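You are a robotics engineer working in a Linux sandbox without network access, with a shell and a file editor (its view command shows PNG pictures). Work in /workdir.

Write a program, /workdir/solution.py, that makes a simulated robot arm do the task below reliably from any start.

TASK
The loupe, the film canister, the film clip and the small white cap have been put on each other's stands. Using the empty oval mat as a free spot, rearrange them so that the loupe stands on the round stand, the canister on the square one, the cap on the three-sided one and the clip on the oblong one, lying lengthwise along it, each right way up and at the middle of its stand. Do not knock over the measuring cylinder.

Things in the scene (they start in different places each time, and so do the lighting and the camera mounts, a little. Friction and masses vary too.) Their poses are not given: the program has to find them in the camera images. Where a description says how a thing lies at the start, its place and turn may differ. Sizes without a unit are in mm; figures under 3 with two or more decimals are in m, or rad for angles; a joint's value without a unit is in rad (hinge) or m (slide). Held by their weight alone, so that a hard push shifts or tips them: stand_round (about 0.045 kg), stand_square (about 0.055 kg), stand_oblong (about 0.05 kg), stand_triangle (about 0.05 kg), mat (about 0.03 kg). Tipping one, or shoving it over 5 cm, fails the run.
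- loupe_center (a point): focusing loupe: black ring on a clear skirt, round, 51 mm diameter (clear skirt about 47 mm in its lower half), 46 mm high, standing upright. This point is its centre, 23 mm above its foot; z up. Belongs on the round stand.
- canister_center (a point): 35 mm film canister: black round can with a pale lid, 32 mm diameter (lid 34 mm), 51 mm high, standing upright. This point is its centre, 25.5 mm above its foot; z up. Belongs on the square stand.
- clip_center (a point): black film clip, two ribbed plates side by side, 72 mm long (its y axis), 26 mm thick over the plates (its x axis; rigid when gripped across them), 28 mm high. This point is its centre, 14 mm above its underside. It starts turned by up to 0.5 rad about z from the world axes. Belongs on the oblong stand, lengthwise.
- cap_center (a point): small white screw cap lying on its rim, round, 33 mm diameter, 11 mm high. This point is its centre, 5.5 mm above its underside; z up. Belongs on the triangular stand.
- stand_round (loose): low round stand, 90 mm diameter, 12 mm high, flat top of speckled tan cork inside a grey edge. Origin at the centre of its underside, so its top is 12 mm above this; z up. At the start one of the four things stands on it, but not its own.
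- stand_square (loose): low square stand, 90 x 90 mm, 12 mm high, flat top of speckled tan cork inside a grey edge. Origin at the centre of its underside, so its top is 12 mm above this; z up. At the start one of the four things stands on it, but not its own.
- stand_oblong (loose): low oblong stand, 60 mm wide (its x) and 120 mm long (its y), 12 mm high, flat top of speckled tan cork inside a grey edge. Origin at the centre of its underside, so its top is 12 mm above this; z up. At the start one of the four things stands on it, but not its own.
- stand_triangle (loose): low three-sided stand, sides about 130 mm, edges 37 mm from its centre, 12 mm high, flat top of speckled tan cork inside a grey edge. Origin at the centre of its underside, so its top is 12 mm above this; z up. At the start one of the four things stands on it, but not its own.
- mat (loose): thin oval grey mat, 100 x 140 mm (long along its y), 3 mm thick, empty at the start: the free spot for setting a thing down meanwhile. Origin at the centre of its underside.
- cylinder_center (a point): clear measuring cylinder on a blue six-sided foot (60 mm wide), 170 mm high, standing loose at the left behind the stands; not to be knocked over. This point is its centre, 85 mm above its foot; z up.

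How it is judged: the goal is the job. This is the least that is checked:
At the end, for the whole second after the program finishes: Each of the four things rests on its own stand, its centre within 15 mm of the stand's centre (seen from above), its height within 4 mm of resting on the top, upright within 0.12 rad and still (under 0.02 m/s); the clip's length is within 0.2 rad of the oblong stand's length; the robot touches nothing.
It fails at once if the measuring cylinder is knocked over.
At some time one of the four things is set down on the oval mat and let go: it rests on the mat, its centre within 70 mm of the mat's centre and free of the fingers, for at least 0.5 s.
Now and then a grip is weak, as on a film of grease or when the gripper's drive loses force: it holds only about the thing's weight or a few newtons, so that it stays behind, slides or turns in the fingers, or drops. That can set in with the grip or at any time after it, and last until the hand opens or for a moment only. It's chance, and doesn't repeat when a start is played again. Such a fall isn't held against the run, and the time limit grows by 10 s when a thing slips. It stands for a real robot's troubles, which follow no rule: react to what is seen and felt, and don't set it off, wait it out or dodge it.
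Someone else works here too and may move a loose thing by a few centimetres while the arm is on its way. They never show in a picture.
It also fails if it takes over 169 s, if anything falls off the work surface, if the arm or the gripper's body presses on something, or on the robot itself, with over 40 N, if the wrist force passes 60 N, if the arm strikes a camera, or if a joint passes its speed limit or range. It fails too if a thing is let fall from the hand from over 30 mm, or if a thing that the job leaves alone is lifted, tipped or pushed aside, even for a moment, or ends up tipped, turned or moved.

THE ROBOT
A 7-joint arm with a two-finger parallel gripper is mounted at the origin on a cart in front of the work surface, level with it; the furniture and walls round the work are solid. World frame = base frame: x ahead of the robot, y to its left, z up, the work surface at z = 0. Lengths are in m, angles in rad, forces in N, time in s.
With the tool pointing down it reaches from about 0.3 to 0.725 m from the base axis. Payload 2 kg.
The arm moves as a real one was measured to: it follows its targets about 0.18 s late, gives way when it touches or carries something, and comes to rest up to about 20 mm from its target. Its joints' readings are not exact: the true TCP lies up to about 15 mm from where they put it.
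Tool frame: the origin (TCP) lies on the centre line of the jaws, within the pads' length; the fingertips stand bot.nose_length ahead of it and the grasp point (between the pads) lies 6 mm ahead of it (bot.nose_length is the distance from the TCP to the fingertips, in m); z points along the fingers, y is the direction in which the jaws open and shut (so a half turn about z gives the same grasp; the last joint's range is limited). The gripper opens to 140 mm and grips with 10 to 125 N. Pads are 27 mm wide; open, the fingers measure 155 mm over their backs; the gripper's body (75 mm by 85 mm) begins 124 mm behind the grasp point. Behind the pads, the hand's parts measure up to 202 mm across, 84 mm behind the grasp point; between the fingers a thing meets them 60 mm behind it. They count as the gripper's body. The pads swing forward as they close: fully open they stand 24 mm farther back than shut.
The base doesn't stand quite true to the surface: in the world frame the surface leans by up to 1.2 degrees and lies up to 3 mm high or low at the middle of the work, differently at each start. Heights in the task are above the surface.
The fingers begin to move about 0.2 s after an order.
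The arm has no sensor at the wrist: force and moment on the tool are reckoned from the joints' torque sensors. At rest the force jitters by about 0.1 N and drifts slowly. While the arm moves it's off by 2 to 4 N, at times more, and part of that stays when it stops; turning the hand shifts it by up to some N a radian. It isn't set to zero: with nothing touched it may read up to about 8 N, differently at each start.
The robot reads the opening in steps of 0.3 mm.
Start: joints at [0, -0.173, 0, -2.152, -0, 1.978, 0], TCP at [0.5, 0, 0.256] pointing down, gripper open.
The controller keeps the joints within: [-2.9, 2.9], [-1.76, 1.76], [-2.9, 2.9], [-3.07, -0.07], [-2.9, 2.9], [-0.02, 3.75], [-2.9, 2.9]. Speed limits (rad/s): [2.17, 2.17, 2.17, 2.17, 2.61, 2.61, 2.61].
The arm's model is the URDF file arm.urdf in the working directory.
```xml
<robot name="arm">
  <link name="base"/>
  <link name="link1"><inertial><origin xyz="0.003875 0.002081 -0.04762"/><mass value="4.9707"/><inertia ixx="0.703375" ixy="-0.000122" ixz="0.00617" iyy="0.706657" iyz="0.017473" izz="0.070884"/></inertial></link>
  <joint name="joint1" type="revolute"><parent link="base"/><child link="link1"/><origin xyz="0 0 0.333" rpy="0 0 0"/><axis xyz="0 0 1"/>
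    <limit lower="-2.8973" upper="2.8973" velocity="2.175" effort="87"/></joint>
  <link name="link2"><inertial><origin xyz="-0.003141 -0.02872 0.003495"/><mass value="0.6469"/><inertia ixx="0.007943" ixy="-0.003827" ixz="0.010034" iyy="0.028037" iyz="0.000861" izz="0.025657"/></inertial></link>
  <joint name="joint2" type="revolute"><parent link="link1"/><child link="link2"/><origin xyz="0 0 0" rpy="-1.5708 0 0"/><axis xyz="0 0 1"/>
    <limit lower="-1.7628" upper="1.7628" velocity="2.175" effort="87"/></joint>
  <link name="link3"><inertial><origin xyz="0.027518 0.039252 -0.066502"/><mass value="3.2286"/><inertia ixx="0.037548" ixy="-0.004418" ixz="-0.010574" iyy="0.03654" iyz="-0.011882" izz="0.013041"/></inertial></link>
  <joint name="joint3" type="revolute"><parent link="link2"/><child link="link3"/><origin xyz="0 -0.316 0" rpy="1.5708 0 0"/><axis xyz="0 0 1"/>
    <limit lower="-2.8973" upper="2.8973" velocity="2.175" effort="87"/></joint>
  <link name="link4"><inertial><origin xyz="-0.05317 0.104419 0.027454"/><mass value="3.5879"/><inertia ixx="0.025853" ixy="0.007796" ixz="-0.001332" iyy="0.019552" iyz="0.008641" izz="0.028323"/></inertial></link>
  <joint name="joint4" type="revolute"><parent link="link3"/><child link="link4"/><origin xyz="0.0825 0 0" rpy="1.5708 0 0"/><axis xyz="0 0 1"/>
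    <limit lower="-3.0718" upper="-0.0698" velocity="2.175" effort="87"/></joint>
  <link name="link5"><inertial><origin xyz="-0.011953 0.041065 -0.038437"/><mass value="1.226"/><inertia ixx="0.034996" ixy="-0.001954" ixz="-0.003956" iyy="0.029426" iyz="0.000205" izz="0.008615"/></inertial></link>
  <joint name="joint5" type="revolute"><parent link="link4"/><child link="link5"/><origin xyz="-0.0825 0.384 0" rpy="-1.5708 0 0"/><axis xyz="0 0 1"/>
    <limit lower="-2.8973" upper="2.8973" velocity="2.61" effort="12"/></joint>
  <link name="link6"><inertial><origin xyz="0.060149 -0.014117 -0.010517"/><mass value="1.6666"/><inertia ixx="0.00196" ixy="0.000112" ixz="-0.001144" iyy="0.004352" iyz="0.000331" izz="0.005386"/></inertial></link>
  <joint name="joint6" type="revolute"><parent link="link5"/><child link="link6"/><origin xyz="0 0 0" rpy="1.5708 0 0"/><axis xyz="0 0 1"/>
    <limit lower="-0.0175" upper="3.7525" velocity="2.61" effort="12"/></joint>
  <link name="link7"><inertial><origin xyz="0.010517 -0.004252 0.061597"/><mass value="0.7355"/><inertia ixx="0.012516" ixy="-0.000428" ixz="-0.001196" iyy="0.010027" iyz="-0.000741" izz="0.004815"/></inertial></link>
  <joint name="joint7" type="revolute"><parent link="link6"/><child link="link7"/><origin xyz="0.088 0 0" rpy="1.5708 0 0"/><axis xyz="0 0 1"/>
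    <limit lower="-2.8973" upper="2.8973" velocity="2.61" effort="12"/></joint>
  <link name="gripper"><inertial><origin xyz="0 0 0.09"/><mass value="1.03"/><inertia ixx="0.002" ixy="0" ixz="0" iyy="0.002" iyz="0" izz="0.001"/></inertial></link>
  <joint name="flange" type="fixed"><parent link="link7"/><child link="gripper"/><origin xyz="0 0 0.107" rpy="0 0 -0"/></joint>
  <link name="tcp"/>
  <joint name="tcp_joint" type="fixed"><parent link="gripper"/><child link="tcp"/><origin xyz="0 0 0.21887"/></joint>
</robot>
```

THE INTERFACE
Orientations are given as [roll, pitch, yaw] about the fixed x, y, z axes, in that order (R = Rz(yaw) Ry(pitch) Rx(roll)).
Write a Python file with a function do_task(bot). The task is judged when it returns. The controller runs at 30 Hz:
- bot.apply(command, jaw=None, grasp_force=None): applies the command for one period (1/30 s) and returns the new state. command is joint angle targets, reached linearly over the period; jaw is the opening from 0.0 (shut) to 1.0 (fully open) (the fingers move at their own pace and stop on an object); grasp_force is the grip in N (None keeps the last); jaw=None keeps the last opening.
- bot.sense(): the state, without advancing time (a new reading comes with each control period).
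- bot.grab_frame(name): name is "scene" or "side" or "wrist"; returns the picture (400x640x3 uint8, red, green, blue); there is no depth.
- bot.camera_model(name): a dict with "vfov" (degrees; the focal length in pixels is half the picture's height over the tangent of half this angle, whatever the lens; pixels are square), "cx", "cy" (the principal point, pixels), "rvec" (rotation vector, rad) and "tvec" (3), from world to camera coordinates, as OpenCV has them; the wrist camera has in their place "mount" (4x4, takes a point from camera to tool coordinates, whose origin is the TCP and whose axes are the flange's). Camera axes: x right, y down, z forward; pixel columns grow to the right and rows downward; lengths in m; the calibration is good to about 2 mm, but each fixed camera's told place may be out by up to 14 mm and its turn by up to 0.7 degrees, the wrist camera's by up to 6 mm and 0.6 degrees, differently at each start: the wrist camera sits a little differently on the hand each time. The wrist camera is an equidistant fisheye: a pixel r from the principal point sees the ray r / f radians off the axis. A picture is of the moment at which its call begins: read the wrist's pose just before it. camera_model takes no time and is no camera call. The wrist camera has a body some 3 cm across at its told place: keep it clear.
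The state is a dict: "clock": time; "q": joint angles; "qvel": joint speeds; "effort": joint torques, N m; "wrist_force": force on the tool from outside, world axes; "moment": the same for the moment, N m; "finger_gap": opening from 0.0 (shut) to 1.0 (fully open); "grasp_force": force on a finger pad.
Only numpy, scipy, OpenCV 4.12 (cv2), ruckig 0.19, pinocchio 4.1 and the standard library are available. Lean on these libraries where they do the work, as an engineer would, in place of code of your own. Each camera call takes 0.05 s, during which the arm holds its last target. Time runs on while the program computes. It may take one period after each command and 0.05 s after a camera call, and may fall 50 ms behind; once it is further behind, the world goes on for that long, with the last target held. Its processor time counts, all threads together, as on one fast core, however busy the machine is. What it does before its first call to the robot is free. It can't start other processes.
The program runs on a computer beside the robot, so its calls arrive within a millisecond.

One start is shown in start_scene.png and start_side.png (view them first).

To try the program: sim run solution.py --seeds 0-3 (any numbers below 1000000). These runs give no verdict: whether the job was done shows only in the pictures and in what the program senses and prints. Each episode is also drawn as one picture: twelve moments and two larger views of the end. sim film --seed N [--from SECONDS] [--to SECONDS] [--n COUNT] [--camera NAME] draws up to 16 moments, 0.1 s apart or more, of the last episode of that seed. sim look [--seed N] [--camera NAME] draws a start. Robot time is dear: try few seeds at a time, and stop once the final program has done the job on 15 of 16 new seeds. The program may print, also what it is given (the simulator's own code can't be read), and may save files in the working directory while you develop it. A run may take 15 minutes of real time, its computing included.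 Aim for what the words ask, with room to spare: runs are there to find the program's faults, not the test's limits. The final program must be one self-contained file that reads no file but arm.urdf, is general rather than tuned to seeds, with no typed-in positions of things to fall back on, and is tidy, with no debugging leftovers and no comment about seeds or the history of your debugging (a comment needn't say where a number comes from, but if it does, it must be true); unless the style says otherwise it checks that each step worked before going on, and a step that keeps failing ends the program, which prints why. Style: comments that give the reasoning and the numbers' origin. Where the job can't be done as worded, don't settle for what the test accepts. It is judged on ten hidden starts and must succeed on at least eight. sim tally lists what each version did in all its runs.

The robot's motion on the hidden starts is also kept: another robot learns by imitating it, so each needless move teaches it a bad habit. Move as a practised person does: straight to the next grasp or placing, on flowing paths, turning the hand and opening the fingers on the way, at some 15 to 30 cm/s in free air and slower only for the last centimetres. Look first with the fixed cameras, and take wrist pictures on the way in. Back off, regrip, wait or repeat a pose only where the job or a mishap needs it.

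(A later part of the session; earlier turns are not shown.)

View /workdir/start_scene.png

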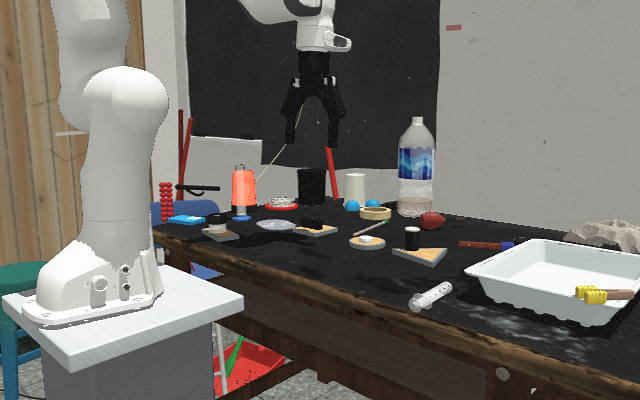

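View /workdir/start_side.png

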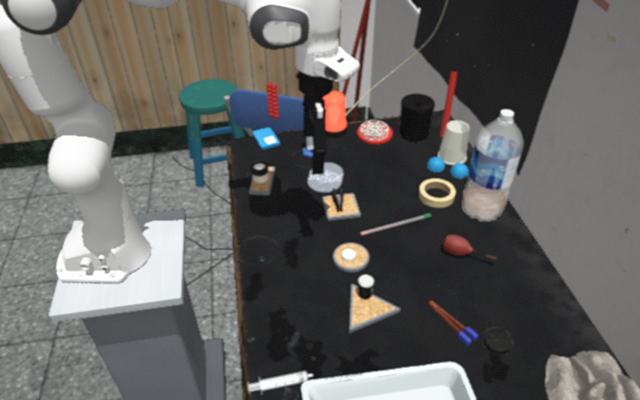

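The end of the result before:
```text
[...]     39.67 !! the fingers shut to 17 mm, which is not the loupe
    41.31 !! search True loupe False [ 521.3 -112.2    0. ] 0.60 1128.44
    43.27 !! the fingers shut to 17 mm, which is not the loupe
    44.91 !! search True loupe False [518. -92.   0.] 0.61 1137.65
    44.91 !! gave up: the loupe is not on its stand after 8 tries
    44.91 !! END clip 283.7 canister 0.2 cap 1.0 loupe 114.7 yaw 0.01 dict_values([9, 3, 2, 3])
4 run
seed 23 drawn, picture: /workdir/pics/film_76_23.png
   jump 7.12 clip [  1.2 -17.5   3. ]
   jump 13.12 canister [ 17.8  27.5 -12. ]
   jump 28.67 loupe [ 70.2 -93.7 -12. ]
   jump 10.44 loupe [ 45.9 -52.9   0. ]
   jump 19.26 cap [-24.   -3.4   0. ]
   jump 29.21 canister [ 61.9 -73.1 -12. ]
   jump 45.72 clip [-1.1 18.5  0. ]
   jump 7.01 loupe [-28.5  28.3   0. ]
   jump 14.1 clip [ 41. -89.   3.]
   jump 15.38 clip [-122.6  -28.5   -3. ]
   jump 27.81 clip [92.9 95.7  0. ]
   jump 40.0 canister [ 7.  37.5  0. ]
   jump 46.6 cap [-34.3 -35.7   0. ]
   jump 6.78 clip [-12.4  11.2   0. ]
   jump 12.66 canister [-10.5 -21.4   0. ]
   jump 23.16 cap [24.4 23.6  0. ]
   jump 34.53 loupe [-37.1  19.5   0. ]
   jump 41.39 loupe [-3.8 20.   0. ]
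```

```bash
cd /workdir; python3 mq.py 37436:28,44.9 13361:28.5,31.8,56.7,62 42571:12.9 26987:34; python3 an.py 13361 s | tail -32 | cut -c1-100; python3 an.py 13361 t 3 3.8 2;python3 an.py 13361 t 63 66 10
```

View /workdir/pics/w.png

```text
25.12 >travel 1.63 [457.  334.6  28.2   0.    0. ] err [-0.4 -0.1  1.4] push 0.15
25.52 >pick canister True [ 0.3 -0.  -9.5] 32.52 29.38
26.39 !! forced drop canister 73.00
27.52 >travel None [623.7 122.3  73.    0.    0. ] err [-0.6  0.8  0.3] push -0.55
27.52 !! the canister slipped from the fingers
27.52 >place square
29.12 !! search True canister True [562.4 206.1   0. ] 0.63 111.97
33.14 >travel 1.52 [546.9 208.4  12.8 122.7 -25.7] err [0.6 0.5 1.3] push -1.43
33.58 >pick canister True [-0.  -0.  -4.4] 29.89 30.54
37.31 >travel 2.76 [628.3 121.   38.4 145.2  64.3] err [ 1.  -0.   0.1] push 1.82
37.58 >place square
41.12 >travel 1.69 [ 447.  -343.3   19.3   47.6   -0. ] err [-0.7  0.1  1.4] push -0.26
41.56 >pick clip True [ 0.4  0.  -7. ] 20.22 29.20
42.31 !! forced drop clip 50.00
43.59 >travel None [451.  -33.   50.   69.9  -0. ] err [-0.4 -0.6  0.1] push -0.41
43.59 !! the clip slipped from the fingers
43.59 >place oblong
45.63 !! search True clip False [ 447.7 -240.5    0. ] 0.39 303.37
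47.58 >travel 0.77 [ 443.4 -227.     7.2   59.1    0. ] err [-0.3 -0.1  0.5] push -0.82
48.02 >pick clip True [ 0.1 -0.  -7.3] 21.39 29.15
51.60 >travel 0.56 [455.4 341.3  19.1  93.4   0. ] err [-0.1 -0.1  0.4] push 2.73
51.87 >place oblong
54.85 >travel 1.49 [548.2  -2.   14.1  93.4   0. ] err [-1.  -0.3  1.4] push 0.55
55.22 !! the fingers shut to 60 mm, which is not the loupe
55.48 >pick loupe False
56.72 !! search True loupe False [538.2  -2.9   0. ] 0.55 1000.57
58.15 >travel 1.78 [539.3  -1.5  14.2  93.4   0. ] err [0.3 0.2 1.6] push 0.07
58.55 >pick loupe True [ 0.2 -0.  -8.4] 55.67 26.80
61.38 >travel 1.41 [ 449.8 -337.4   28.    93.4    0. ] err [-1.   0.4  0. ] push 6.30
61.65 >place round
77.72 !! gave up: a move does not come to an end
77.72 !! END cap 0.7 canister 4.3 clip 3.7 loupe 12.2 yaw 0.00 dict_values([8, 3, 3, 5])
3.02 [451.7 113.4  26.2   0. ] [-0.2 -0.1 -0.1] F-0.7 j0 g48.9 29.8
3.08 [451.7 113.4  26.3   0. ] [-0.3 -0.2 -0.4] F1.5 j0 g48.9 29.9
3.20 [451.7 113.4  27.6   0. ] [-0.4 -0.3 -1.6] F-0.4 j0 g49.8 9.3
3.27 [451.7 113.4  30.4   0. ] [-0.5 -0.2 -4. ] F-0.6 j0 g50.1 3.5
3.33 [451.7 113.4  37.4   0. ] [-0.9 -0.4 -8.6] F-1.4 j0 g50.1 3.3
3.45 [451.7 113.4  46.5   0. ] [-1.  -0.4 -7.5] F-1.6 j0 g50.1 2.9
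3.52 [452.  113.1  53.3   0. ] [-0.6  0.2 -6.8] F-0.3 j0 g50.1 2.4
3.58 [452.8 112.2  59.4   0. ] [-1.   1.  -5.6] F-0.4 j0 g49.8 3.4
3.65 [453.9 111.   64.    0. ] [-0.8  1.4 -3.4] F0.3 j0 g32.5 0.0
3.72 [454.8 110.1  66.7   0. ] [-0.5  1.2 -1. ] F-0.1 j0 g5.6 0.0
3.78 [455.1 109.8  67.8   0. ] [-0.1  0.6  0.5] F0.3 j0 g0.0 0.0
63.25 [ 445.8 -348.9   83.    93.4] [ 1.2  0.9 10.8] F-0.3 j81 g80.9 0.0
63.68 [ 447.  -349.7   38.4   93.4] [-1.  -0.8  2. ] F-0.6 j81 g80.9 0.0
64.07 [ 438.4 -337.    63.1   93.4] [ 0.9 -2.8 -7.1] F0.2 j81 g80.9 0.0
64.50 [ 443.4 -347.6   67.6   93.4] [-0.1  3.8  1.7] F1.2 j81 g80.9 0.0
64.93 [ 443.9 -351.5   41.    93.4] [ 0.8 -0.6  3.7] F1.0 j81 g80.9 0.0
65.32 [ 438.3 -342.1   53.8   93.4] [ 0.1 -1.7 -6.4] F0.6 j81 g80.9 0.0
65.75 [ 443.8 -351.2   59.4   93.4] [0.4 2.3 4.2] F1.9 j81 g80.9 0.0
```

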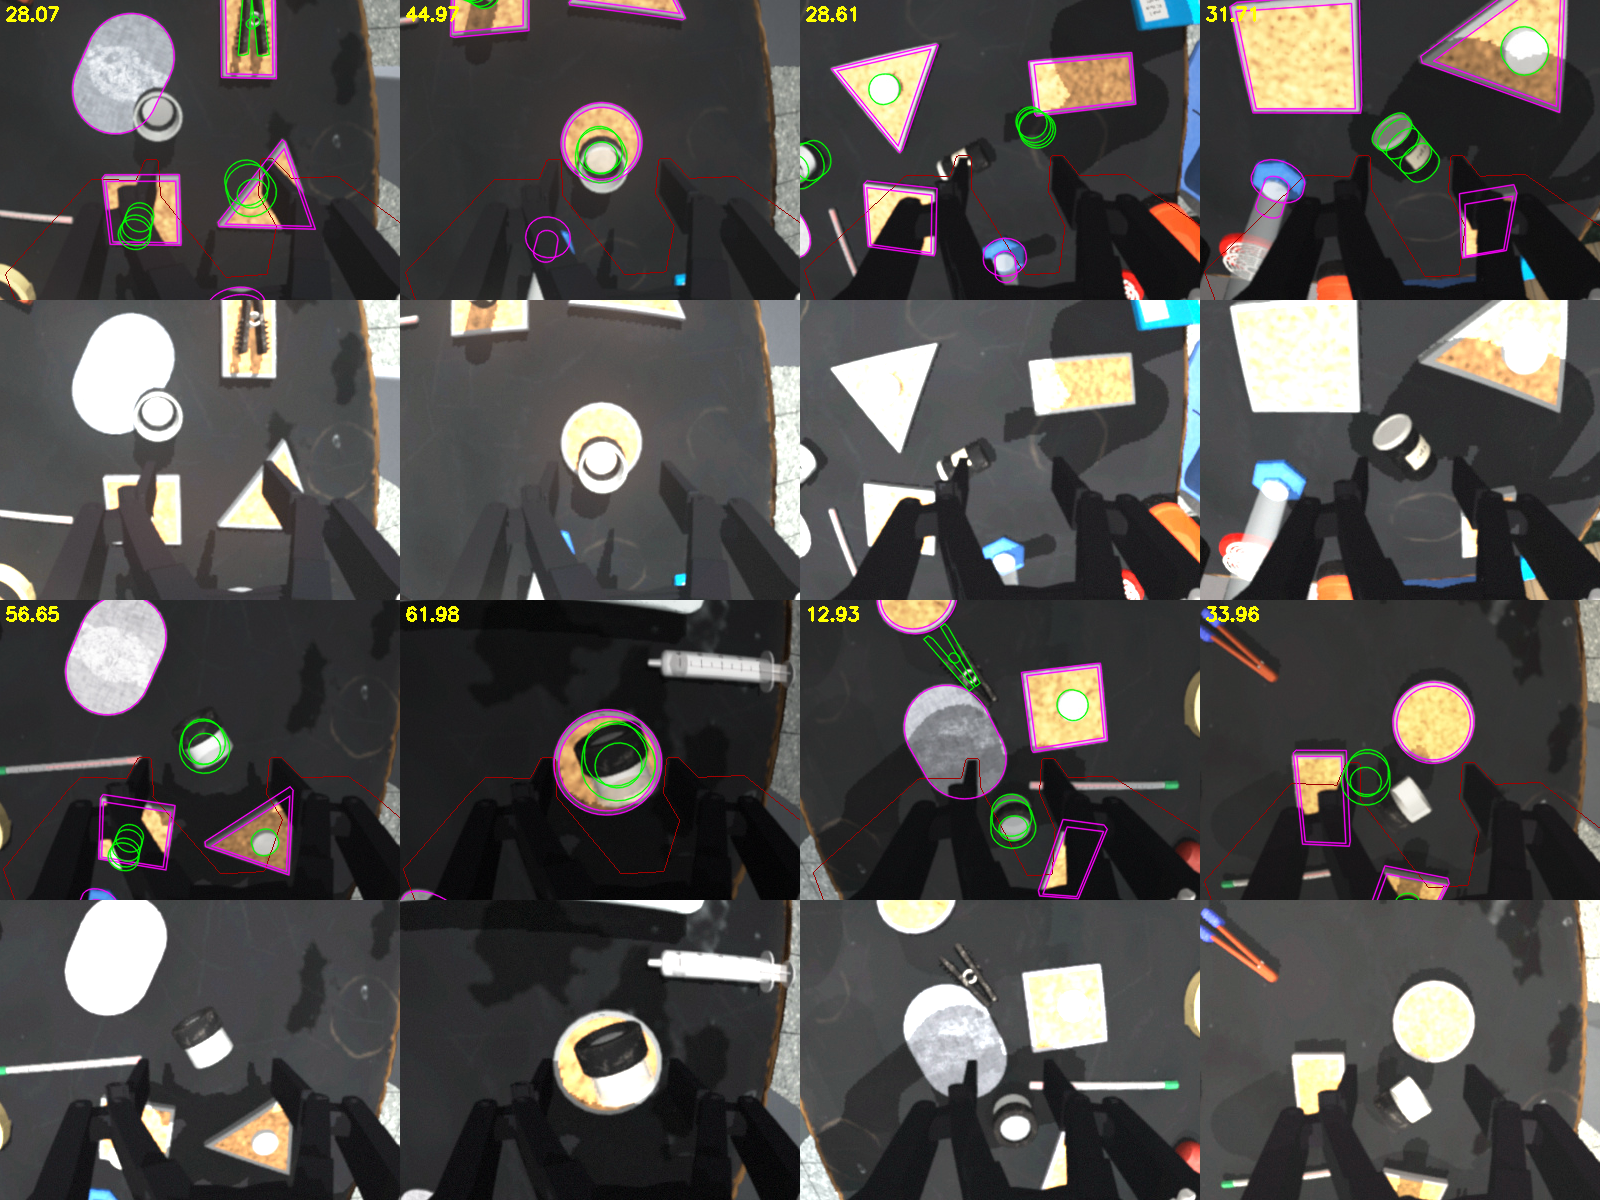

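```bash
cd /workdir; python3 - <<'E'
from ed import *
with Ed() as e:
    e.span('    shapes["loupe"] =',"    # The canister's label",'''    # The loupe's clear skirt hardly shows under its ring, but is bright when out in the light.
    for name, skirt in ("loupe", 0.3), ("loupe, lying", 1):
        shapes[name] = Shape([(prism(ngon(0.0235), 0, 0.021), PALE, skirt),
                              (prism(ngon(0.025), 0.021, 0.046), DARK, 1),
                              (prism(ngon(0.016), 0.044), PALE, 1)], 0.046, 0.051)
    shapes[UPSIDE_DOWN] = Shape([(prism(ngon(0.025), 0, 0.025), DARK, 1),
                                 (prism(ngon(0.0235), 0.025, 0.046), PALE, 1),
                                 (prism(ngon(0.019), 0.04), DARK, 0.3),
                                 (prism(ngon(0.014), 0.041), PALE, 1)], 0.046, 0.051)
''')
    e.r("DARK, PALE, CORK, BLUE = range(4)\n",'DARK, PALE, CORK, BLUE = range(4)\nUPSIDE_DOWN = "loupe, upside down"\n')
    e.r('''"cap": "triangle"}
''','''"cap": "triangle"}
# The other ways in which pictures can tell that a fallen thing rests: (lying, look).
FALLEN = {"loupe": [(True, "loupe, lying"), (False, UPSIDE_DOWN)],
          "canister": [(True, "canister"), (True, "canister, label up")]}
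''')
    e.span("        guesses = [Body(","            rough = self.locate(view, guess",'''        found = []
        for lying, look in [(False, name), *FALLEN.get(name, [])]:
            guess = Body(name, np.r_[around[:2], 0.006], 0.0, lying, look)
''')
    e.r("upright or on its side","however it rests")
    e.r('''not (askew or thing.lying or self.misses[name] >= LOST))''','''not (askew or thing.fallen or self.misses[name] >= LOST))''')
    e.r('''    @property
    def top(self):''','''    @property
    def fallen(self):
        return self.lying or self.look == UPSIDE_DOWN

    @property
    def top(self):''')
    e.r('''width = 0.072 if first.lying and name == "clip" else first.shape.width''','width = first.shape.width')
    e.span("            if thing.lying:  # the pads'","        if first.lying:",'''            # Leaning 45 degrees, the pads' corners are 10 mm below the middle of their tips.
            height = max(0.0125, thing.height / 2 - 0.008) if thing.fallen else GRIP_HEIGHT[name]
            past_centre = rot(yaw)[:, 0] * np.tan(pitch) * (height - thing.height / 2)
            return np.r_[thing.foot + past_centre + [0, 0, height], yaw, pitch]

''')
    e.r('''        else:
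            ways = [(start_yaw + k * np.pi / 8, 0) for k in range(16)]''','''        else:  # a thing on its head is first laid on its side
            ways = [(start_yaw + k * np.pi / 8, first.fallen * np.pi / 4) for k in range(16)]''')
    e.r("arm.pose[4] - thing.lying *","arm.pose[4] - thing.fallen *");e.r("0.03 if thing.lying else","0.03 if thing.fallen else")
    e.r("self.misses[name] = LOST if not arrived and abs(grip.pitch) > 0.1 else 0","self.misses[name] = LOST if abs(grip.pitch) > 0.1 else 0  # see how it came to rest")
    e.r("if not -0.011 < arm.gap - width < 0.006:  # good grips read 0 to 6 mm under the width","if abs(arm.gap - GRIP_READING[name]) > 0.0045:")
    e.r("JAW_ROOM = ",'''# The opening read in good grips: a little under the widths, and the clip is held at its waist.
GRIP_READING = {"loupe": 0.048, "canister": 0.032, "clip": 0.021, "cap": 0.030}
JAW_ROOM = ''')
    e.r("WEAK_GRIP = 2.5    # in trials things slid at 1 N on the pads and were still carried at 3 N","WEAK_GRIP = 4.5    # in trials things stayed behind at 3 N on the pads and were carried at 7 N")
    e.r('"clip": 0.32}','"clip": 0.28}')
    e.r("clear = arm.pose[2] > 0.07  # over","clear = arm.pose[2] > 0.075  # over")
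E
cat > t3.py <<'E'
from an import *
for k in '37436 13361 42571 26987'.split():
    L=load(k);C=[(float(e.split()[0]),e.split()[4],e) for e in L['e'] if 'search True' in e and 'cap' not in e]
    for t,n,e in C:
        f=[f for f in L['f'] if f['t']<=t+.001 and f['q'] is not None][-1];v=view(f);B=[Body(*b) for b in f['bodies']];s=Scene.__new__(Scene)
        s.support=lambda n:[b for b in B if b.name==n][0];s.things={b.name:b for b in B if b.name in HOME};p=np.array(e.split('[')[1].split(']')[0].split(),float)/1e3
        print(k,t,end=' ')
        for ly,lk in [(False,n),*FALLEN.get(n,[])]:
            g=Body(n,p,0,ly,lk);m=s.locate(v,g,.025,all_turns(g,.15));print('|',lk,'q%.2f %.0f'%(m.quality,m.score*abs(m.quality)*1e6),end=' ')
        print()
E
timeout 300 python3 t3.py; sed -i 's/if m.seen>.6:/if m.seen>.6 and m.at_stake>TELLING and in_work_area(m.body.foot-[.03,0,0]):/' q.py; timeout 900 python3 q.py 40504 87231 38096 21819 70320 22787 | cut -c1-110
```

```text
37436 7.03 | clip q0.52 286 
37436 13.03 | canister q0.89 1298 | canister q0.58 326 | canister, label up q0.49 321 
37436 28.58 | loupe q0.45 395 | loupe, lying q0.32 176 | loupe, upside down q0.68 831 
37436 45.13 | loupe q0.46 688 | loupe, lying q0.52 623 | loupe, upside down q0.66 1284 
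13361 4.78 | loupe q0.91 2811 | loupe, lying q0.42 504 | loupe, upside down q0.32 337 
13361 10.36 | loupe q0.44 102 | loupe, lying q0.77 278 | loupe, upside down q0.54 170 
13361 29.12 | canister q0.28 26 | canister q0.64 73 | canister, label up q0.64 73 
13361 45.63 | clip q0.40 125 
13361 56.72 | loupe q0.55 552 | loupe, lying q0.75 1144 | loupe, upside down q0.20 118 
42571 6.92 | loupe q0.74 967 | loupe, lying q0.40 312 | loupe, upside down q0.11 31 
42571 13.68 | clip q0.36 73 
42571 15.3 | clip q0.32 34 
42571 27.73 | clip q0.50 129 
42571 39.92 | canister q0.93 1241 | canister q0.40 120 | canister, label up q0.44 247 
26987 6.69 | clip q0.70 719 
26987 12.57 | canister q0.92 1273 | canister q0.43 159 | canister, label up q0.43 234 
26987 34.45 | loupe q0.51 473 | loupe, lying q0.84 1224 | loupe, upside down q0.29 227 
26987 37.71 | loupe q0.57 592 | loupe, lying q0.85 1259 | loupe, upside down q0.25 171 
26987 41.31 | loupe q0.61 693 | loupe, lying q0.84 1325 | loupe, upside down q0.24 165 
26987 44.91 | loupe q0.61 701 | loupe, lying q0.85 1350 | loupe, upside down q0.24 165 
canister+ 70 [41.  57.8 81.  88.1 96. ] [(0.41, '40504', 7.45), (0.44, '40504', 26.15), (0.46, '22787', 6.85)]
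canister- 26 [-77.  -70.  -45.5  78.5  83. ] [(0.83, '22787', 28.12), (0.83, '22787', 27.62), (0.79, '22787', 
cap+ 54 [72.  77.3 85.5 93.  95. ] [(0.72, '21819', 3.6), (0.72, '21819', 36.8), (0.74, '21819', 35.77)]
cap- 29 [-76.  -70.2 -52.   88.   89. ] [(0.89, '22787', 29.12), (0.88, '22787', 28.62), (0.88, '22787', 28.12
clip+ 57 [43.  62.8 75.  82.  87. ] [(0.43, '21819', 1.87), (0.48, '21819', 0.87), (0.5, '21819', 1.37)]
clip- 63 [-6.   2.2 10.  22.  44. ] [(0.44, '22787', 7.85), (0.35, '70320', 4.29), (0.35, '38096', 30.24)]
loupe+ 74 [ 58.   68.3  82.   92.  102. ] [(0.58, '40504', 22.15), (0.59, '21819', 35.27), (0.59, '40504', 22.
loupe- 36 [-65.  -55.5 -48.   58.5  62. ] [(0.62, '22787', 29.12), (0.6, '22787', 28.12), (0.6, '22787', 27.62
```

```bash
cd /workdir; python3 - <<'E'
from ed import *
with Ed() as e:
    e.span("        ready = ([name","        # Park the one",'''        missing = [name for name in astray if self.misses[name] >= LOST]
        if missing:  # these come first, as they may be in another's way
            return missing[0], HOME[missing[0]]
        if self.parking:  # the first thing goes to the mat even if it is dropped on the way
            return self.parking, "mat"
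        ready = [name for name in astray if not self.in_the_way(name, HOME[name])]
        if ready:
            name = min(ready, key=lambda name: distance(things[name].foot, here))
            return name, HOME[name]
''')
    e.r('''is free")
        return name, "mat"''','''is free")
        self.parking = name
        return name, "mat"''')
    e.r("# the first thing goes to the mat even if it is dropped on the way","# a thing bound for the mat goes there even after a slip")
    e.r("        self.last_placed = None\n","        self.parking = None   # the thing on its way to the mat\n        self.last_placed = None\n")
    e.r("        if not arrived and not lost():","        if arrived:\n            self.parking = None\n        elif not lost():")
    e.span("# Match qualities.","SURE =",'''# Match qualities. In trials, things on supports gave 0.4 to 1.0, while shadows passed for the
# all-black clip with typically 0.1 to 0.2.
''')
E
cat > rk.py <<'E'
from solution import *
r=np.random.default_rng(0);bad=0
for k in range(2500):
    g=r.random(5)*.4;G=Glide(Path(r.random(5)*.4,np.zeros(5)),g)
    for i in range(110):
        if i%3==0:g=g+r.normal(size=5)*10.**r.uniform(-12,-2)
        try:G.brake(g,PERIOD) if k%5==0 and i>k%100 else G.advance(g,i>10,.09 if i<50 else g[2],(i>80)*.02,PERIOD+.025*(i%6<2))
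        except Exception as x:bad+=1;msg=x;break
print(bad,bad and str(msg)[:300])
E
timeout 300 python3 rk.py; awk 'length>100{print FILENAME": "FNR}' solution.py; sed -n '/^# -* the job/,$p' solution.py
```

```text
0 0
solution.py: 287
solution.py: 626
solution.py: 800
solution.py: 832
solution.py: 1145
solution.py: 1160
solution.py: 1287
solution.py: 1294
solution.py: 1403
# ---------------------------------------------------------------------------- the job

GRIP_FORCE = 30
WEAK_GRIP = 4.5    # in trials things stayed behind at 3 N on the pads and were carried at 7 N
LOST = 2           # close pictures in a row that lack a thing
# Height of the shut fingertips over a thing's foot: low, so that a pad which touches first
# slides the thing instead of tipping it, and so that a sliding thing has far to go.
GRIP_HEIGHT = {"loupe": 0.014, "canister": 0.016, "clip": 0.007, "cap": 0.0025}
# The opening read in good grips: a little under the widths, and the clip is held at its waist.
GRIP_READING = {"loupe": 0.048, "canister": 0.032, "clip": 0.021, "cap": 0.030}
JAW_ROOM = 0.03    # opening beyond a thing's width
CENTRED = 0.008    # about half of the 15 mm and
ALIGNED = 0.1      # of the 0.2 rad that the task allows
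MAX_TRIES = 8      # grasps of, and searches for, one thing
HOVER_HEIGHT = 0.12


@dataclass
class Grip:
    """How a thing sits in the hand."""
    name: str
    offset: np.ndarray  # its centre, in the hand frame
    twist: float        # its yaw less the hand's
    gap: float
    pitch: float        # the hand's pitch at which it is upright
    overhang: float     # how far it reaches below the fingertips
    slid: float = 0.0   # how far it is seen to have slid down since


class Job:
    def __init__(self, bot, model):
        self.arm = Arm(bot, model)
        self.scene = Scene(bot, self.arm)
        self.grip = None
        self.misses = dict.fromkeys(HOME, 0)  # pictures in a row that lacked a thing
        self.tries = dict.fromkeys(HOME, 0)
        self.unseen = set()   # not seen since they were set down
        self.doubted = set()  # given a second look at the end
        self.parking = None   # the thing on its way to the mat
        self.last_placed = None
        self.lead = 0.0

    def run(self):
        while True:
            while step := self.next_step():
                name, target = step
                self.tries[name] += 1
                if self.tries[name] > MAX_TRIES:
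                    raise Failure(f"the {name} is not on its stand after {MAX_TRIES} tries")
                if self.misses[name] >= LOST:
                    self.find(name)
                elif self.pick(name):
                    self.place(target)
            self.hover(self.last_placed)
            self.review()
            if not self.next_step():
                return

    def is_home(self, name):
        thing, stand = self.scene.things[name], self.scene.support(HOME[name])
        askew = name == "clip" and abs(wrap(thing.yaw - stand.yaw, np.pi)) > ALIGNED
        return (distance(thing.foot, stand.foot) < CENTRED
                and not (askew or thing.fallen or self.misses[name] >= LOST))

    def in_the_way(self, name, target):
        """The other things on a support."""
        return [thing.name for thing in self.scene.things.values()
                if thing.name != name and self.scene.support_under(thing.foot) == target]

    def next_step(self):
        """The thing to move next and where to; None when all are home."""
        things, here = self.scene.things, self.arm.pose
        astray = [name for name in HOME if not self.is_home(name)]
        if not astray:
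            return None
        missing = [name for name in astray if self.misses[name] >= LOST]
        if missing:  # these come first, as they may be in another's way
            return missing[0], HOME[missing[0]]
        if self.parking:  # a thing bound for the mat goes there even after a slip
            return self.parking, "mat"
        ready = [name for name in astray if not self.in_the_way(name, HOME[name])]
        if ready:
            name = min(ready, key=lambda name: distance(things[name].foot, here))
            return name, HOME[name]
        # Park the one that makes the least detour, but not the cap: white on the pale mat,
        # and so low, it is the hardest to take up again.
        mat = self.scene.support("mat").foot

        def detour(name):
            foot, home = things[name].foot, self.scene.support(HOME[name]).foot
            return name == "cap", (distance(here, foot) + distance(foot, mat)
                                   + distance(mat, home) - distance(foot, home))

        blocking = {other for name in astray for other in self.in_the_way(name, HOME[name])}
        name = min(blocking, key=detour)
        if self.in_the_way(name, "mat"):
            raise Failure("neither a wanted stand nor the mat is free")
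        self.parking = name
        return name, "mat"

    # ---- looking while moving

    def watch(self, target, name):
        """Take a wrist picture about every 0.3 s and work through it a piece per control
        period: first the support and the thing ahead, then the thing last set down while it
        is near, then the rest in turn."""
        scene = self.scene
        for other in cycle(SUPPORTS):
            yield True  # a picture comes next
            view = scene.wrist_view()
            if self.grip:
                self.follow_load(view)
            ahead = target or scene.support_under(scene.things[name].foot)
            # A thing is judged against its support, whose place must therefore be right.
            placed = not ahead or scene.track_support(view, ahead)
            if name and (placed or distance(scene.things[name].foot, self.arm.pose) < 0.03):
                self.follow(view, name)
            yield
            behind = scene.things.get(self.last_placed)
            if behind and distance(behind.foot, self.arm.pose) < 0.08:
                other = scene.support_under(behind.foot) or other
            fresh = other != ahead and scene.track_support(view, other)
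            yield
            for thing in list(scene.things.values()):
                if fresh and scene.support_under(thing.foot) == other:
                    self.follow(view, thing.name)
            yield
            scene.track_cylinder(view)
            yield from [False] * 3

    def follow(self, view, name):
        if self.misses[name] >= LOST:  # it may have tipped over, which only a search tells
            return
        seen = self.scene.track_thing(view, name)
        if seen:
            self.misses[name] = 0
            self.unseen.discard(name)
        elif seen is not None and distance(self.scene.things[name].foot, self.arm.pose) < 0.1:
            self.misses[name] += 1

    def load(self, q=None):
        """The thing in the hand, drawn upright."""
        grip, hand = self.grip, self.arm.hand(q)
        return Body(grip.name, hand.act(grip.offset) - [0, 0, SHAPES[grip.name].height / 2],
                    np.arctan2(*hand.rotation[1::-1, 0]) + grip.twist)

    def follow_load(self, view):
        """See whether the load has slid down, which shifts it towards the camera's foot, and
        whether the tapered clip has turned. Black shows only against a support."""
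        grip, load, scene = self.grip, self.load(view.q), self.scene
        backdrop = view.cast(load.centre[None], 0.01)[0]
        under = [support for support in scene.supports() if support.depth_inside(backdrop) > 0.01]
        if under and abs(grip.pitch) < 0.1:
            found = match(view, load, 0.015, near_turns(load, 0.07, 2), under)
            if found.quality > SURE and found.at_stake > TELLING:
                axes = self.arm.hand(view.q).rotation
                shift, ray = (found.body.foot - load.foot) @ axes, (load.centre - view.eye) @ axes
                grip.slid = max(0.0, -shift[0] * ray[2] / ray[0] - 0.004)  # 4 mm are noise
                grip.twist += (found.body.yaw - load.yaw) / 2  # half, to average over pictures
        view.block(load.corners(), 3)

    # ---- moving

    def tick(self, advance, watch=None):
        """One control period of a move, `advance(dt)` giving the pose. The target stands still
        during a picture, so half of that time is made up before it and half after."""
        picture = watch is not None and next(watch)
        lead = PICTURE_TIME / 2 if picture else 0.0
        dt, self.lead = PERIOD + self.lead + lead, lead
        self.arm.step(*advance(dt), dt, lead)
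        if picture:
            next(watch)

    def reachable(self, poses):
        """Whether the joints can pass through these poses, well inside their ranges."""
        arm, q = self.arm, self.arm.wanted
        for pose in poses:
            q, error = arm.solve(pose, q, 4)
            room = np.minimum(q - arm.model.lowerPositionLimit, arm.model.upperPositionLimit - q)
            # A leaning hand swings the wrist, 0.35 m behind it, towards the base or the clutter.
            astray = abs(pose[4]) > 0.1 and not in_work_area(pose[:3] - 0.35 * orientation(pose)[:, 2])
            if error > 0.003 or room.min() < 0.2 or astray and pose is poses[-1]:
                return False
        return True

    def plan(self, aims):
        """Of several ways to hold the hand at the goal, take the one with the least turn and
        detour that keeps clear of the cylinder and of the neighbours."""
        start, scene = self.arm.pose, self.scene
        gap = self.grip.gap if self.grip else max(self.arm.opening, self.arm.gap)
        tube, shares = axis_points(scene.cylinder, 10), np.linspace(0, 1, 11)[1:, None]
        middle = np.mean([support.foot[:2] for support in scene.supports()], 0)
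        best, least = None, np.inf
        for aim in sorted(aims, key=lambda aim: abs(aim()[3] - start[3])):
            goal = aim()
            across = np.r_[(goal - start)[1::-1] * [1, -1], 0, 0, 0] / (distance(goal, start) + 1e-9)
            crowding = sum(max(0, 0.008 - clearance([goal], gap, thing.corners()))
                           for thing in scene.things.values()
                           if 0.025 < distance(thing.foot, goal) < 0.2)
            # Detours go towards the middle of the work: round it stands tall clutter.
            across *= np.sign(across[:2] @ (middle - (start + goal)[:2] / 2))
            for bow in (0, 0.03, 0.06, 0.1, 0.15):
                cost = 0.05 * abs(goal[3] - start[3]) + abs(bow) + 20 * crowding
                if cost >= least:
                    break
                path = Path(start, bow * across)
                poses = path.at(shares, goal)
                # 55 mm from the cylinder's axis leaves 40 mm to its wall.
                cost += 10 * max(0, 0.055 - clearance(poses, gap, tube))
                cost += 10 * max(0, 0.055 - clearance([goal], gap, tube))
                if cost < least and self.reachable(list(poses)):
                    best, least = (aim, path), cost
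        if best is None:
            raise Failure("the next place is out of the arm's reach")
        return best

    def travel(self, aims, watch, leave, gate, abort):
        """One flowing move: up past the height `leave`, across, and down to the pose that the
        chosen aim gives as pictures come in. The hand passes the height `gate` only when it is
        over the goal. A loaded hand goes on down until it feels the support. Returns how far
        above the goal it stopped, or None if `abort` said so."""
        arm = self.arm
        aim, path = self.plan(aims)
        goal = aim()
        glide = Glide(path, goal)
        shares = np.linspace(0, 1, 21)
        overhang = self.grip.overhang if self.grip else 0.0
        # Within 85 mm of a thing, the fingers or their load may pass over it.
        floors = np.array([max([SHAPES["round"].height]
                               + [thing.top for thing in self.scene.things.values()
                                  if distance(thing.foot, pose) < 0.085])
                           for pose in path.at(shares[:, None], goal)]) + overhang + HEADROOM
        leave = max(leave, floors[shares * glide.length < 0.03].max() - HEADROOM)
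        cruise = max(floors.max(), leave + HEADROOM, gate + HEADROOM)
        crossing = descending = False
        waited, deadline = 0, arm.state["clock"] + 15
        while not abort():
            pose, wanted = arm.pose, aim()
            height = pose[2] - wanted[2]
            slow, beyond = (CREEP + self.grip.slid, 0.01) if self.grip else (CREEP, 0.0)
            floor = max(gate, floors[shares >= glide.share - 0.05].max() - 0.005)
            moved = descending and distance(wanted, goal) > 0.012 and pose[2] < floor - 0.005
            if not moved:  # a moved goal is not followed at the height of the things
                goal = wanted
            crossing |= pose[2] + 0.15 * glide.climb >= leave  # the first 0.15 s cover 1.4 mm
            # Start down so as to reach the gate just as the crossing ends: the descent runs
            # at 0.2 m/s and loses some 0.25 s in getting under way.
            to_gate = (pose[2] - gate) / 0.2 + 0.25 * min(1, 1 + glide.climb / 0.2)
            descending |= glide.time_left < 0.15 + to_gate
            landing = (descending and not moved and (floor < gate + 0.003 or glide.time_left < 0.4)
                       and glide.behind(wanted) < 0.008 + 0.5 * max(0, pose[2] - floor))
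            target = goal[2] + slow if landing else floor if descending else cruise
            creeping = landing and height < slow + 0.008
            feeling = landing and height < slow  # no pictures then: they would delay the stop
            self.tick(partial(glide.advance, goal, crossing, target, creeping * (slow + beyond)),
                      None if feeling else watch)

            left = arm.hand().translation[2] - goal[2]
            if descending and glide.climb < 1e-3 and pose[2] < floor + 0.01:
                if arm.push > (2.5 if left < 0.006 else 5):
                    arm.yield_to_contact()
                    return left
                # The arm gets half a second at most to catch up with the end of the move.
                waited += feeling and height + beyond < 0.001
                if waited > 15 or waited and left + beyond < 0.002:
                    return left
            if arm.state["clock"] > deadline:
                raise Failure("a move does not come to an end")
        while abs(glide.climb) > 0.01 or glide.speed > 0.01:
            self.tick(partial(glide.brake, goal))
        return None

    def hover(self, name):
        """Go up and over a thing, with the hand pointing down, and keep an eye on it."""
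        arm, place = self.arm, self.scene.things[name].foot
        place = place if distance(place, arm.pose) > 0.03 else arm.pose
        aim, path = self.plan([partial(np.array, [*place[:2], HOVER_HEIGHT, arm.pose[3] + turn, 0])
                               for turn in np.arange(-4, 5) * np.pi / 8])
        goal = aim()
        glide, watch = Glide(path, goal), self.watch(None, name)
        while np.linalg.norm(arm.pose - goal) > 1e-4:
            clear = arm.pose[2] > 0.075  # over the tallest thing on a stand
            self.tick(partial(glide.advance, goal, clear, goal[2], 0.0), watch)

    def work_jaws(self, opening, finished):
        """Order an opening and stay until `finished`, for 1.5 s at most."""
        self.arm.opening = opening
        for _ in range(45):
            self.tick(lambda dt: [self.arm.pose] * 2)
            if finished():
                return True
        return False

    def let_go(self, width):
        self.grip = None
        if not self.work_jaws(width + JAW_ROOM, lambda: self.arm.gap > width + 0.008):
            raise Failure("the gripper does not open")

    # ---- the steps

    def pick(self, name):
        """Grasp a thing where it is; False if that has to be tried again."""
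        arm, scene = self.arm, self.scene
        first, start_yaw = scene.things[name], arm.pose[3]
        width = first.shape.width

        def aim(yaw, pitch):
            thing = scene.things[name]
            yaw += wrap(thing.yaw - first.yaw, np.pi)
            # Leaning 45 degrees, the pads' corners are 10 mm below the middle of their tips.
            height = max(0.0125, thing.height / 2 - 0.008) if thing.fallen else GRIP_HEIGHT[name]
            past_centre = rot(yaw)[:, 0] * np.tan(pitch) * (height - thing.height / 2)
            return np.r_[thing.foot + past_centre + [0, 0, height], yaw, pitch]

        if first.lying:  # lean towards its top now, and a quarter turn back to stand it up
            ways = [(first.yaw, np.pi / 4), (first.yaw + np.pi, -np.pi / 4),
                    (first.yaw + np.pi, -np.pi / 7)]
        elif name == "clip":
            ways = [(first.yaw + np.pi / 2, 0), (first.yaw - np.pi / 2, 0)]
        else:  # a thing on its head is first laid on its side
            ways = [(start_yaw + k * np.pi / 8, first.fallen * np.pi / 4) for k in range(16)]
        arm.opening = max(width + JAW_ROOM, arm.opening if arm.pose[2] < 0.08 else 0)
        aims = [partial(aim, yaw, pitch) for way, pitch in ways for yaw in both_ways(way, start_yaw)]

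        def missing():
            if arm.pose[2] > leave:
                arm.opening = width + JAW_ROOM
            return self.misses[name] >= LOST

        leave = max([0.0] + [t.top for t in scene.things.values() if distance(t.foot, arm.pose) < 0.06])
        short = self.travel(aims, self.watch(None, name), leave, first.top + 0.01, missing)
        if short is None:
            print(f"the {name} is not where it was")
            return False
        if short > 0.005:
            print(f"the fingers met something above the {name}")
            self.misses[name] = LOST
            return False

        gaps = deque(maxlen=3)

        def shut():
            gaps.append(arm.gap)
            return len(gaps) == 3 and np.ptp(gaps) < 0.0005 and arm.gap < width + JAW_ROOM - 0.004

        self.work_jaws(0.0, shut)
        thing, hand = scene.things[name], arm.hand()
        scene.touched(thing.foot)
        if abs(arm.gap - GRIP_READING[name]) > 0.0045:
            print(f"the fingers shut to {arm.gap * 1000:.0f} mm, which is not the {name}")
            self.let_go(max(width, arm.gap))
            self.misses[name] = LOST
            return False
        offset = hand.actInv(thing.centre) * [1, 0, 1]  # the jaws centre it
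        upright = arm.pose[4] - thing.fallen * np.copysign(np.pi / 2, arm.pose[4])
        overhang = 0.03 if thing.fallen else GRIP_HEIGHT[name]
        self.grip = Grip(name, offset, wrap(thing.yaw - arm.pose[3]), arm.gap, upright, overhang)
        del scene.things[name]
        return True

    def place(self, target):
        """Carry the gripped thing to the middle of a support and set it down."""
        arm, scene, grip = self.arm, self.scene, self.grip
        name, start_yaw, first = grip.name, arm.pose[3], scene.support(target)
        lengthwise = name == "clip" and target == HOME[name]

        def aim(yaw):
            support = scene.support(target)
            pose = np.r_[support.foot, yaw, grip.pitch]
            pose[3] += lengthwise * wrap(support.yaw - grip.twist - yaw, np.pi)
            pose[2] = support.top + SHAPES[name].height / 2
            pose[:3] -= orientation(pose) @ grip.offset
            return pose

        if lengthwise:
            ways = [first.yaw - grip.twist, first.yaw - grip.twist + np.pi]
        else:
            ways = [start_yaw + k * np.pi / 8 for k in range(16)]
        aims = [partial(aim, yaw) for way in ways for yaw in both_ways(way, start_yaw)]
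        source, self.last_placed = arm.pose, name
        last_held = self.load()

        def lost():
            return arm.gap < grip.gap - 0.008

        def trouble():
            """Lost; or held so weakly, and still so near, that it had better go back."""
            nonlocal last_held
            force = arm.state["grasp_force"]
            if force > 0.1:
                last_held = self.load()
            near = distance(arm.pose, source) < min(0.03, distance(arm.pose, first.foot))
            return lost() or near and force < WEAK_GRIP

        # Straight up at first: a thing that stays behind is then not dragged off its stand.
        leave = max(last_held.top - 0.005, source[2] + 0.012)
        arrived = self.travel(aims, self.watch(target, None), leave, aims[0]()[2] + 0.012,
                              trouble) is not None
        if arrived:
            self.parking = None
        elif not lost():
            print(f"the grip on the {name} is weak; setting it back to grip anew")
            self.travel([lambda: source], repeat(False), 0.0, source[2] + 0.012, lost)
        if not lost():
            last_held = self.load()
        last_held.foot[2] = scene.surface(last_held.foot)
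        scene.things[name] = last_held
        scene.touched(last_held.foot)
        self.unseen.add(name)
        if lost():
            print(f"the {name} slipped from the fingers")
            self.grip, arm.opening, self.misses[name] = None, grip.gap + JAW_ROOM, LOST
        else:
            self.misses[name] = LOST if abs(grip.pitch) > 0.1 else 0  # see how it came to rest
            self.let_go(grip.gap)

    def find(self, name):
        """Look for a lost thing from above. Failing that, the side camera tells where to look
        next."""
        scene = self.scene
        self.hover(name)
        self.last_placed, around = name, scene.things[name].foot
        found = scene.search(scene.wrist_view(), name, around, 0.13)
        self.misses[name] = 0 if found.credible else LOST
        if not found.credible:
            found = scene.search(scene.side_view(), name, around, 0.3)
        if not found.credible:
            raise Failure(f"the {name} is nowhere to be seen")
        scene.things[name] = found.body
        self.unseen.discard(name)

    def review(self):
        """Check the result with the side camera. It is the coarser one, so a thing that looks
        wrong is not moved on its word, but gets one more look from the wrist."""
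        scene, view = self.scene, self.scene.side_view()
        for name in set(HOME) - self.doubted:
            thing, known = scene.things[name], scene.support(HOME[name])
            stand = match(view, known, 0.05, near_turns(known, 0.1, 2), step=0.002)
            found = match(view, replace(thing, foot=thing.foot + stand.body.foot - known.foot), 0.04,
                          near_turns(thing, 0.1, 3), [stand.body], step=0.002)
            wrong = (found.quality < 0.15 or distance(found.body.foot, stand.body.foot) > 0.012
                     or name == "clip" and abs(wrap(found.body.yaw - stand.body.yaw, np.pi)) > 0.2)
            if wrong if min(stand.seen, found.seen) > 0.8 else name in self.unseen:
                print(f"the {name} needs another look")
                self.doubted.add(name)
                self.misses[name] = LOST


def both_ways(yaw, start):
    """A yaw as reached from `start` by turning either way."""
    turn = (yaw - start) % (2 * np.pi)
    return start + turn, start + turn - 2 * np.pi


def do_task(bot):
    model = pin.buildModelFromUrdf("arm.urdf")
    try:
        Job(bot, model).run()
        print("done: each thing was seen at the middle of its own stand")
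    except Failure as reason:
        print(f"gave up: {reason}")
```

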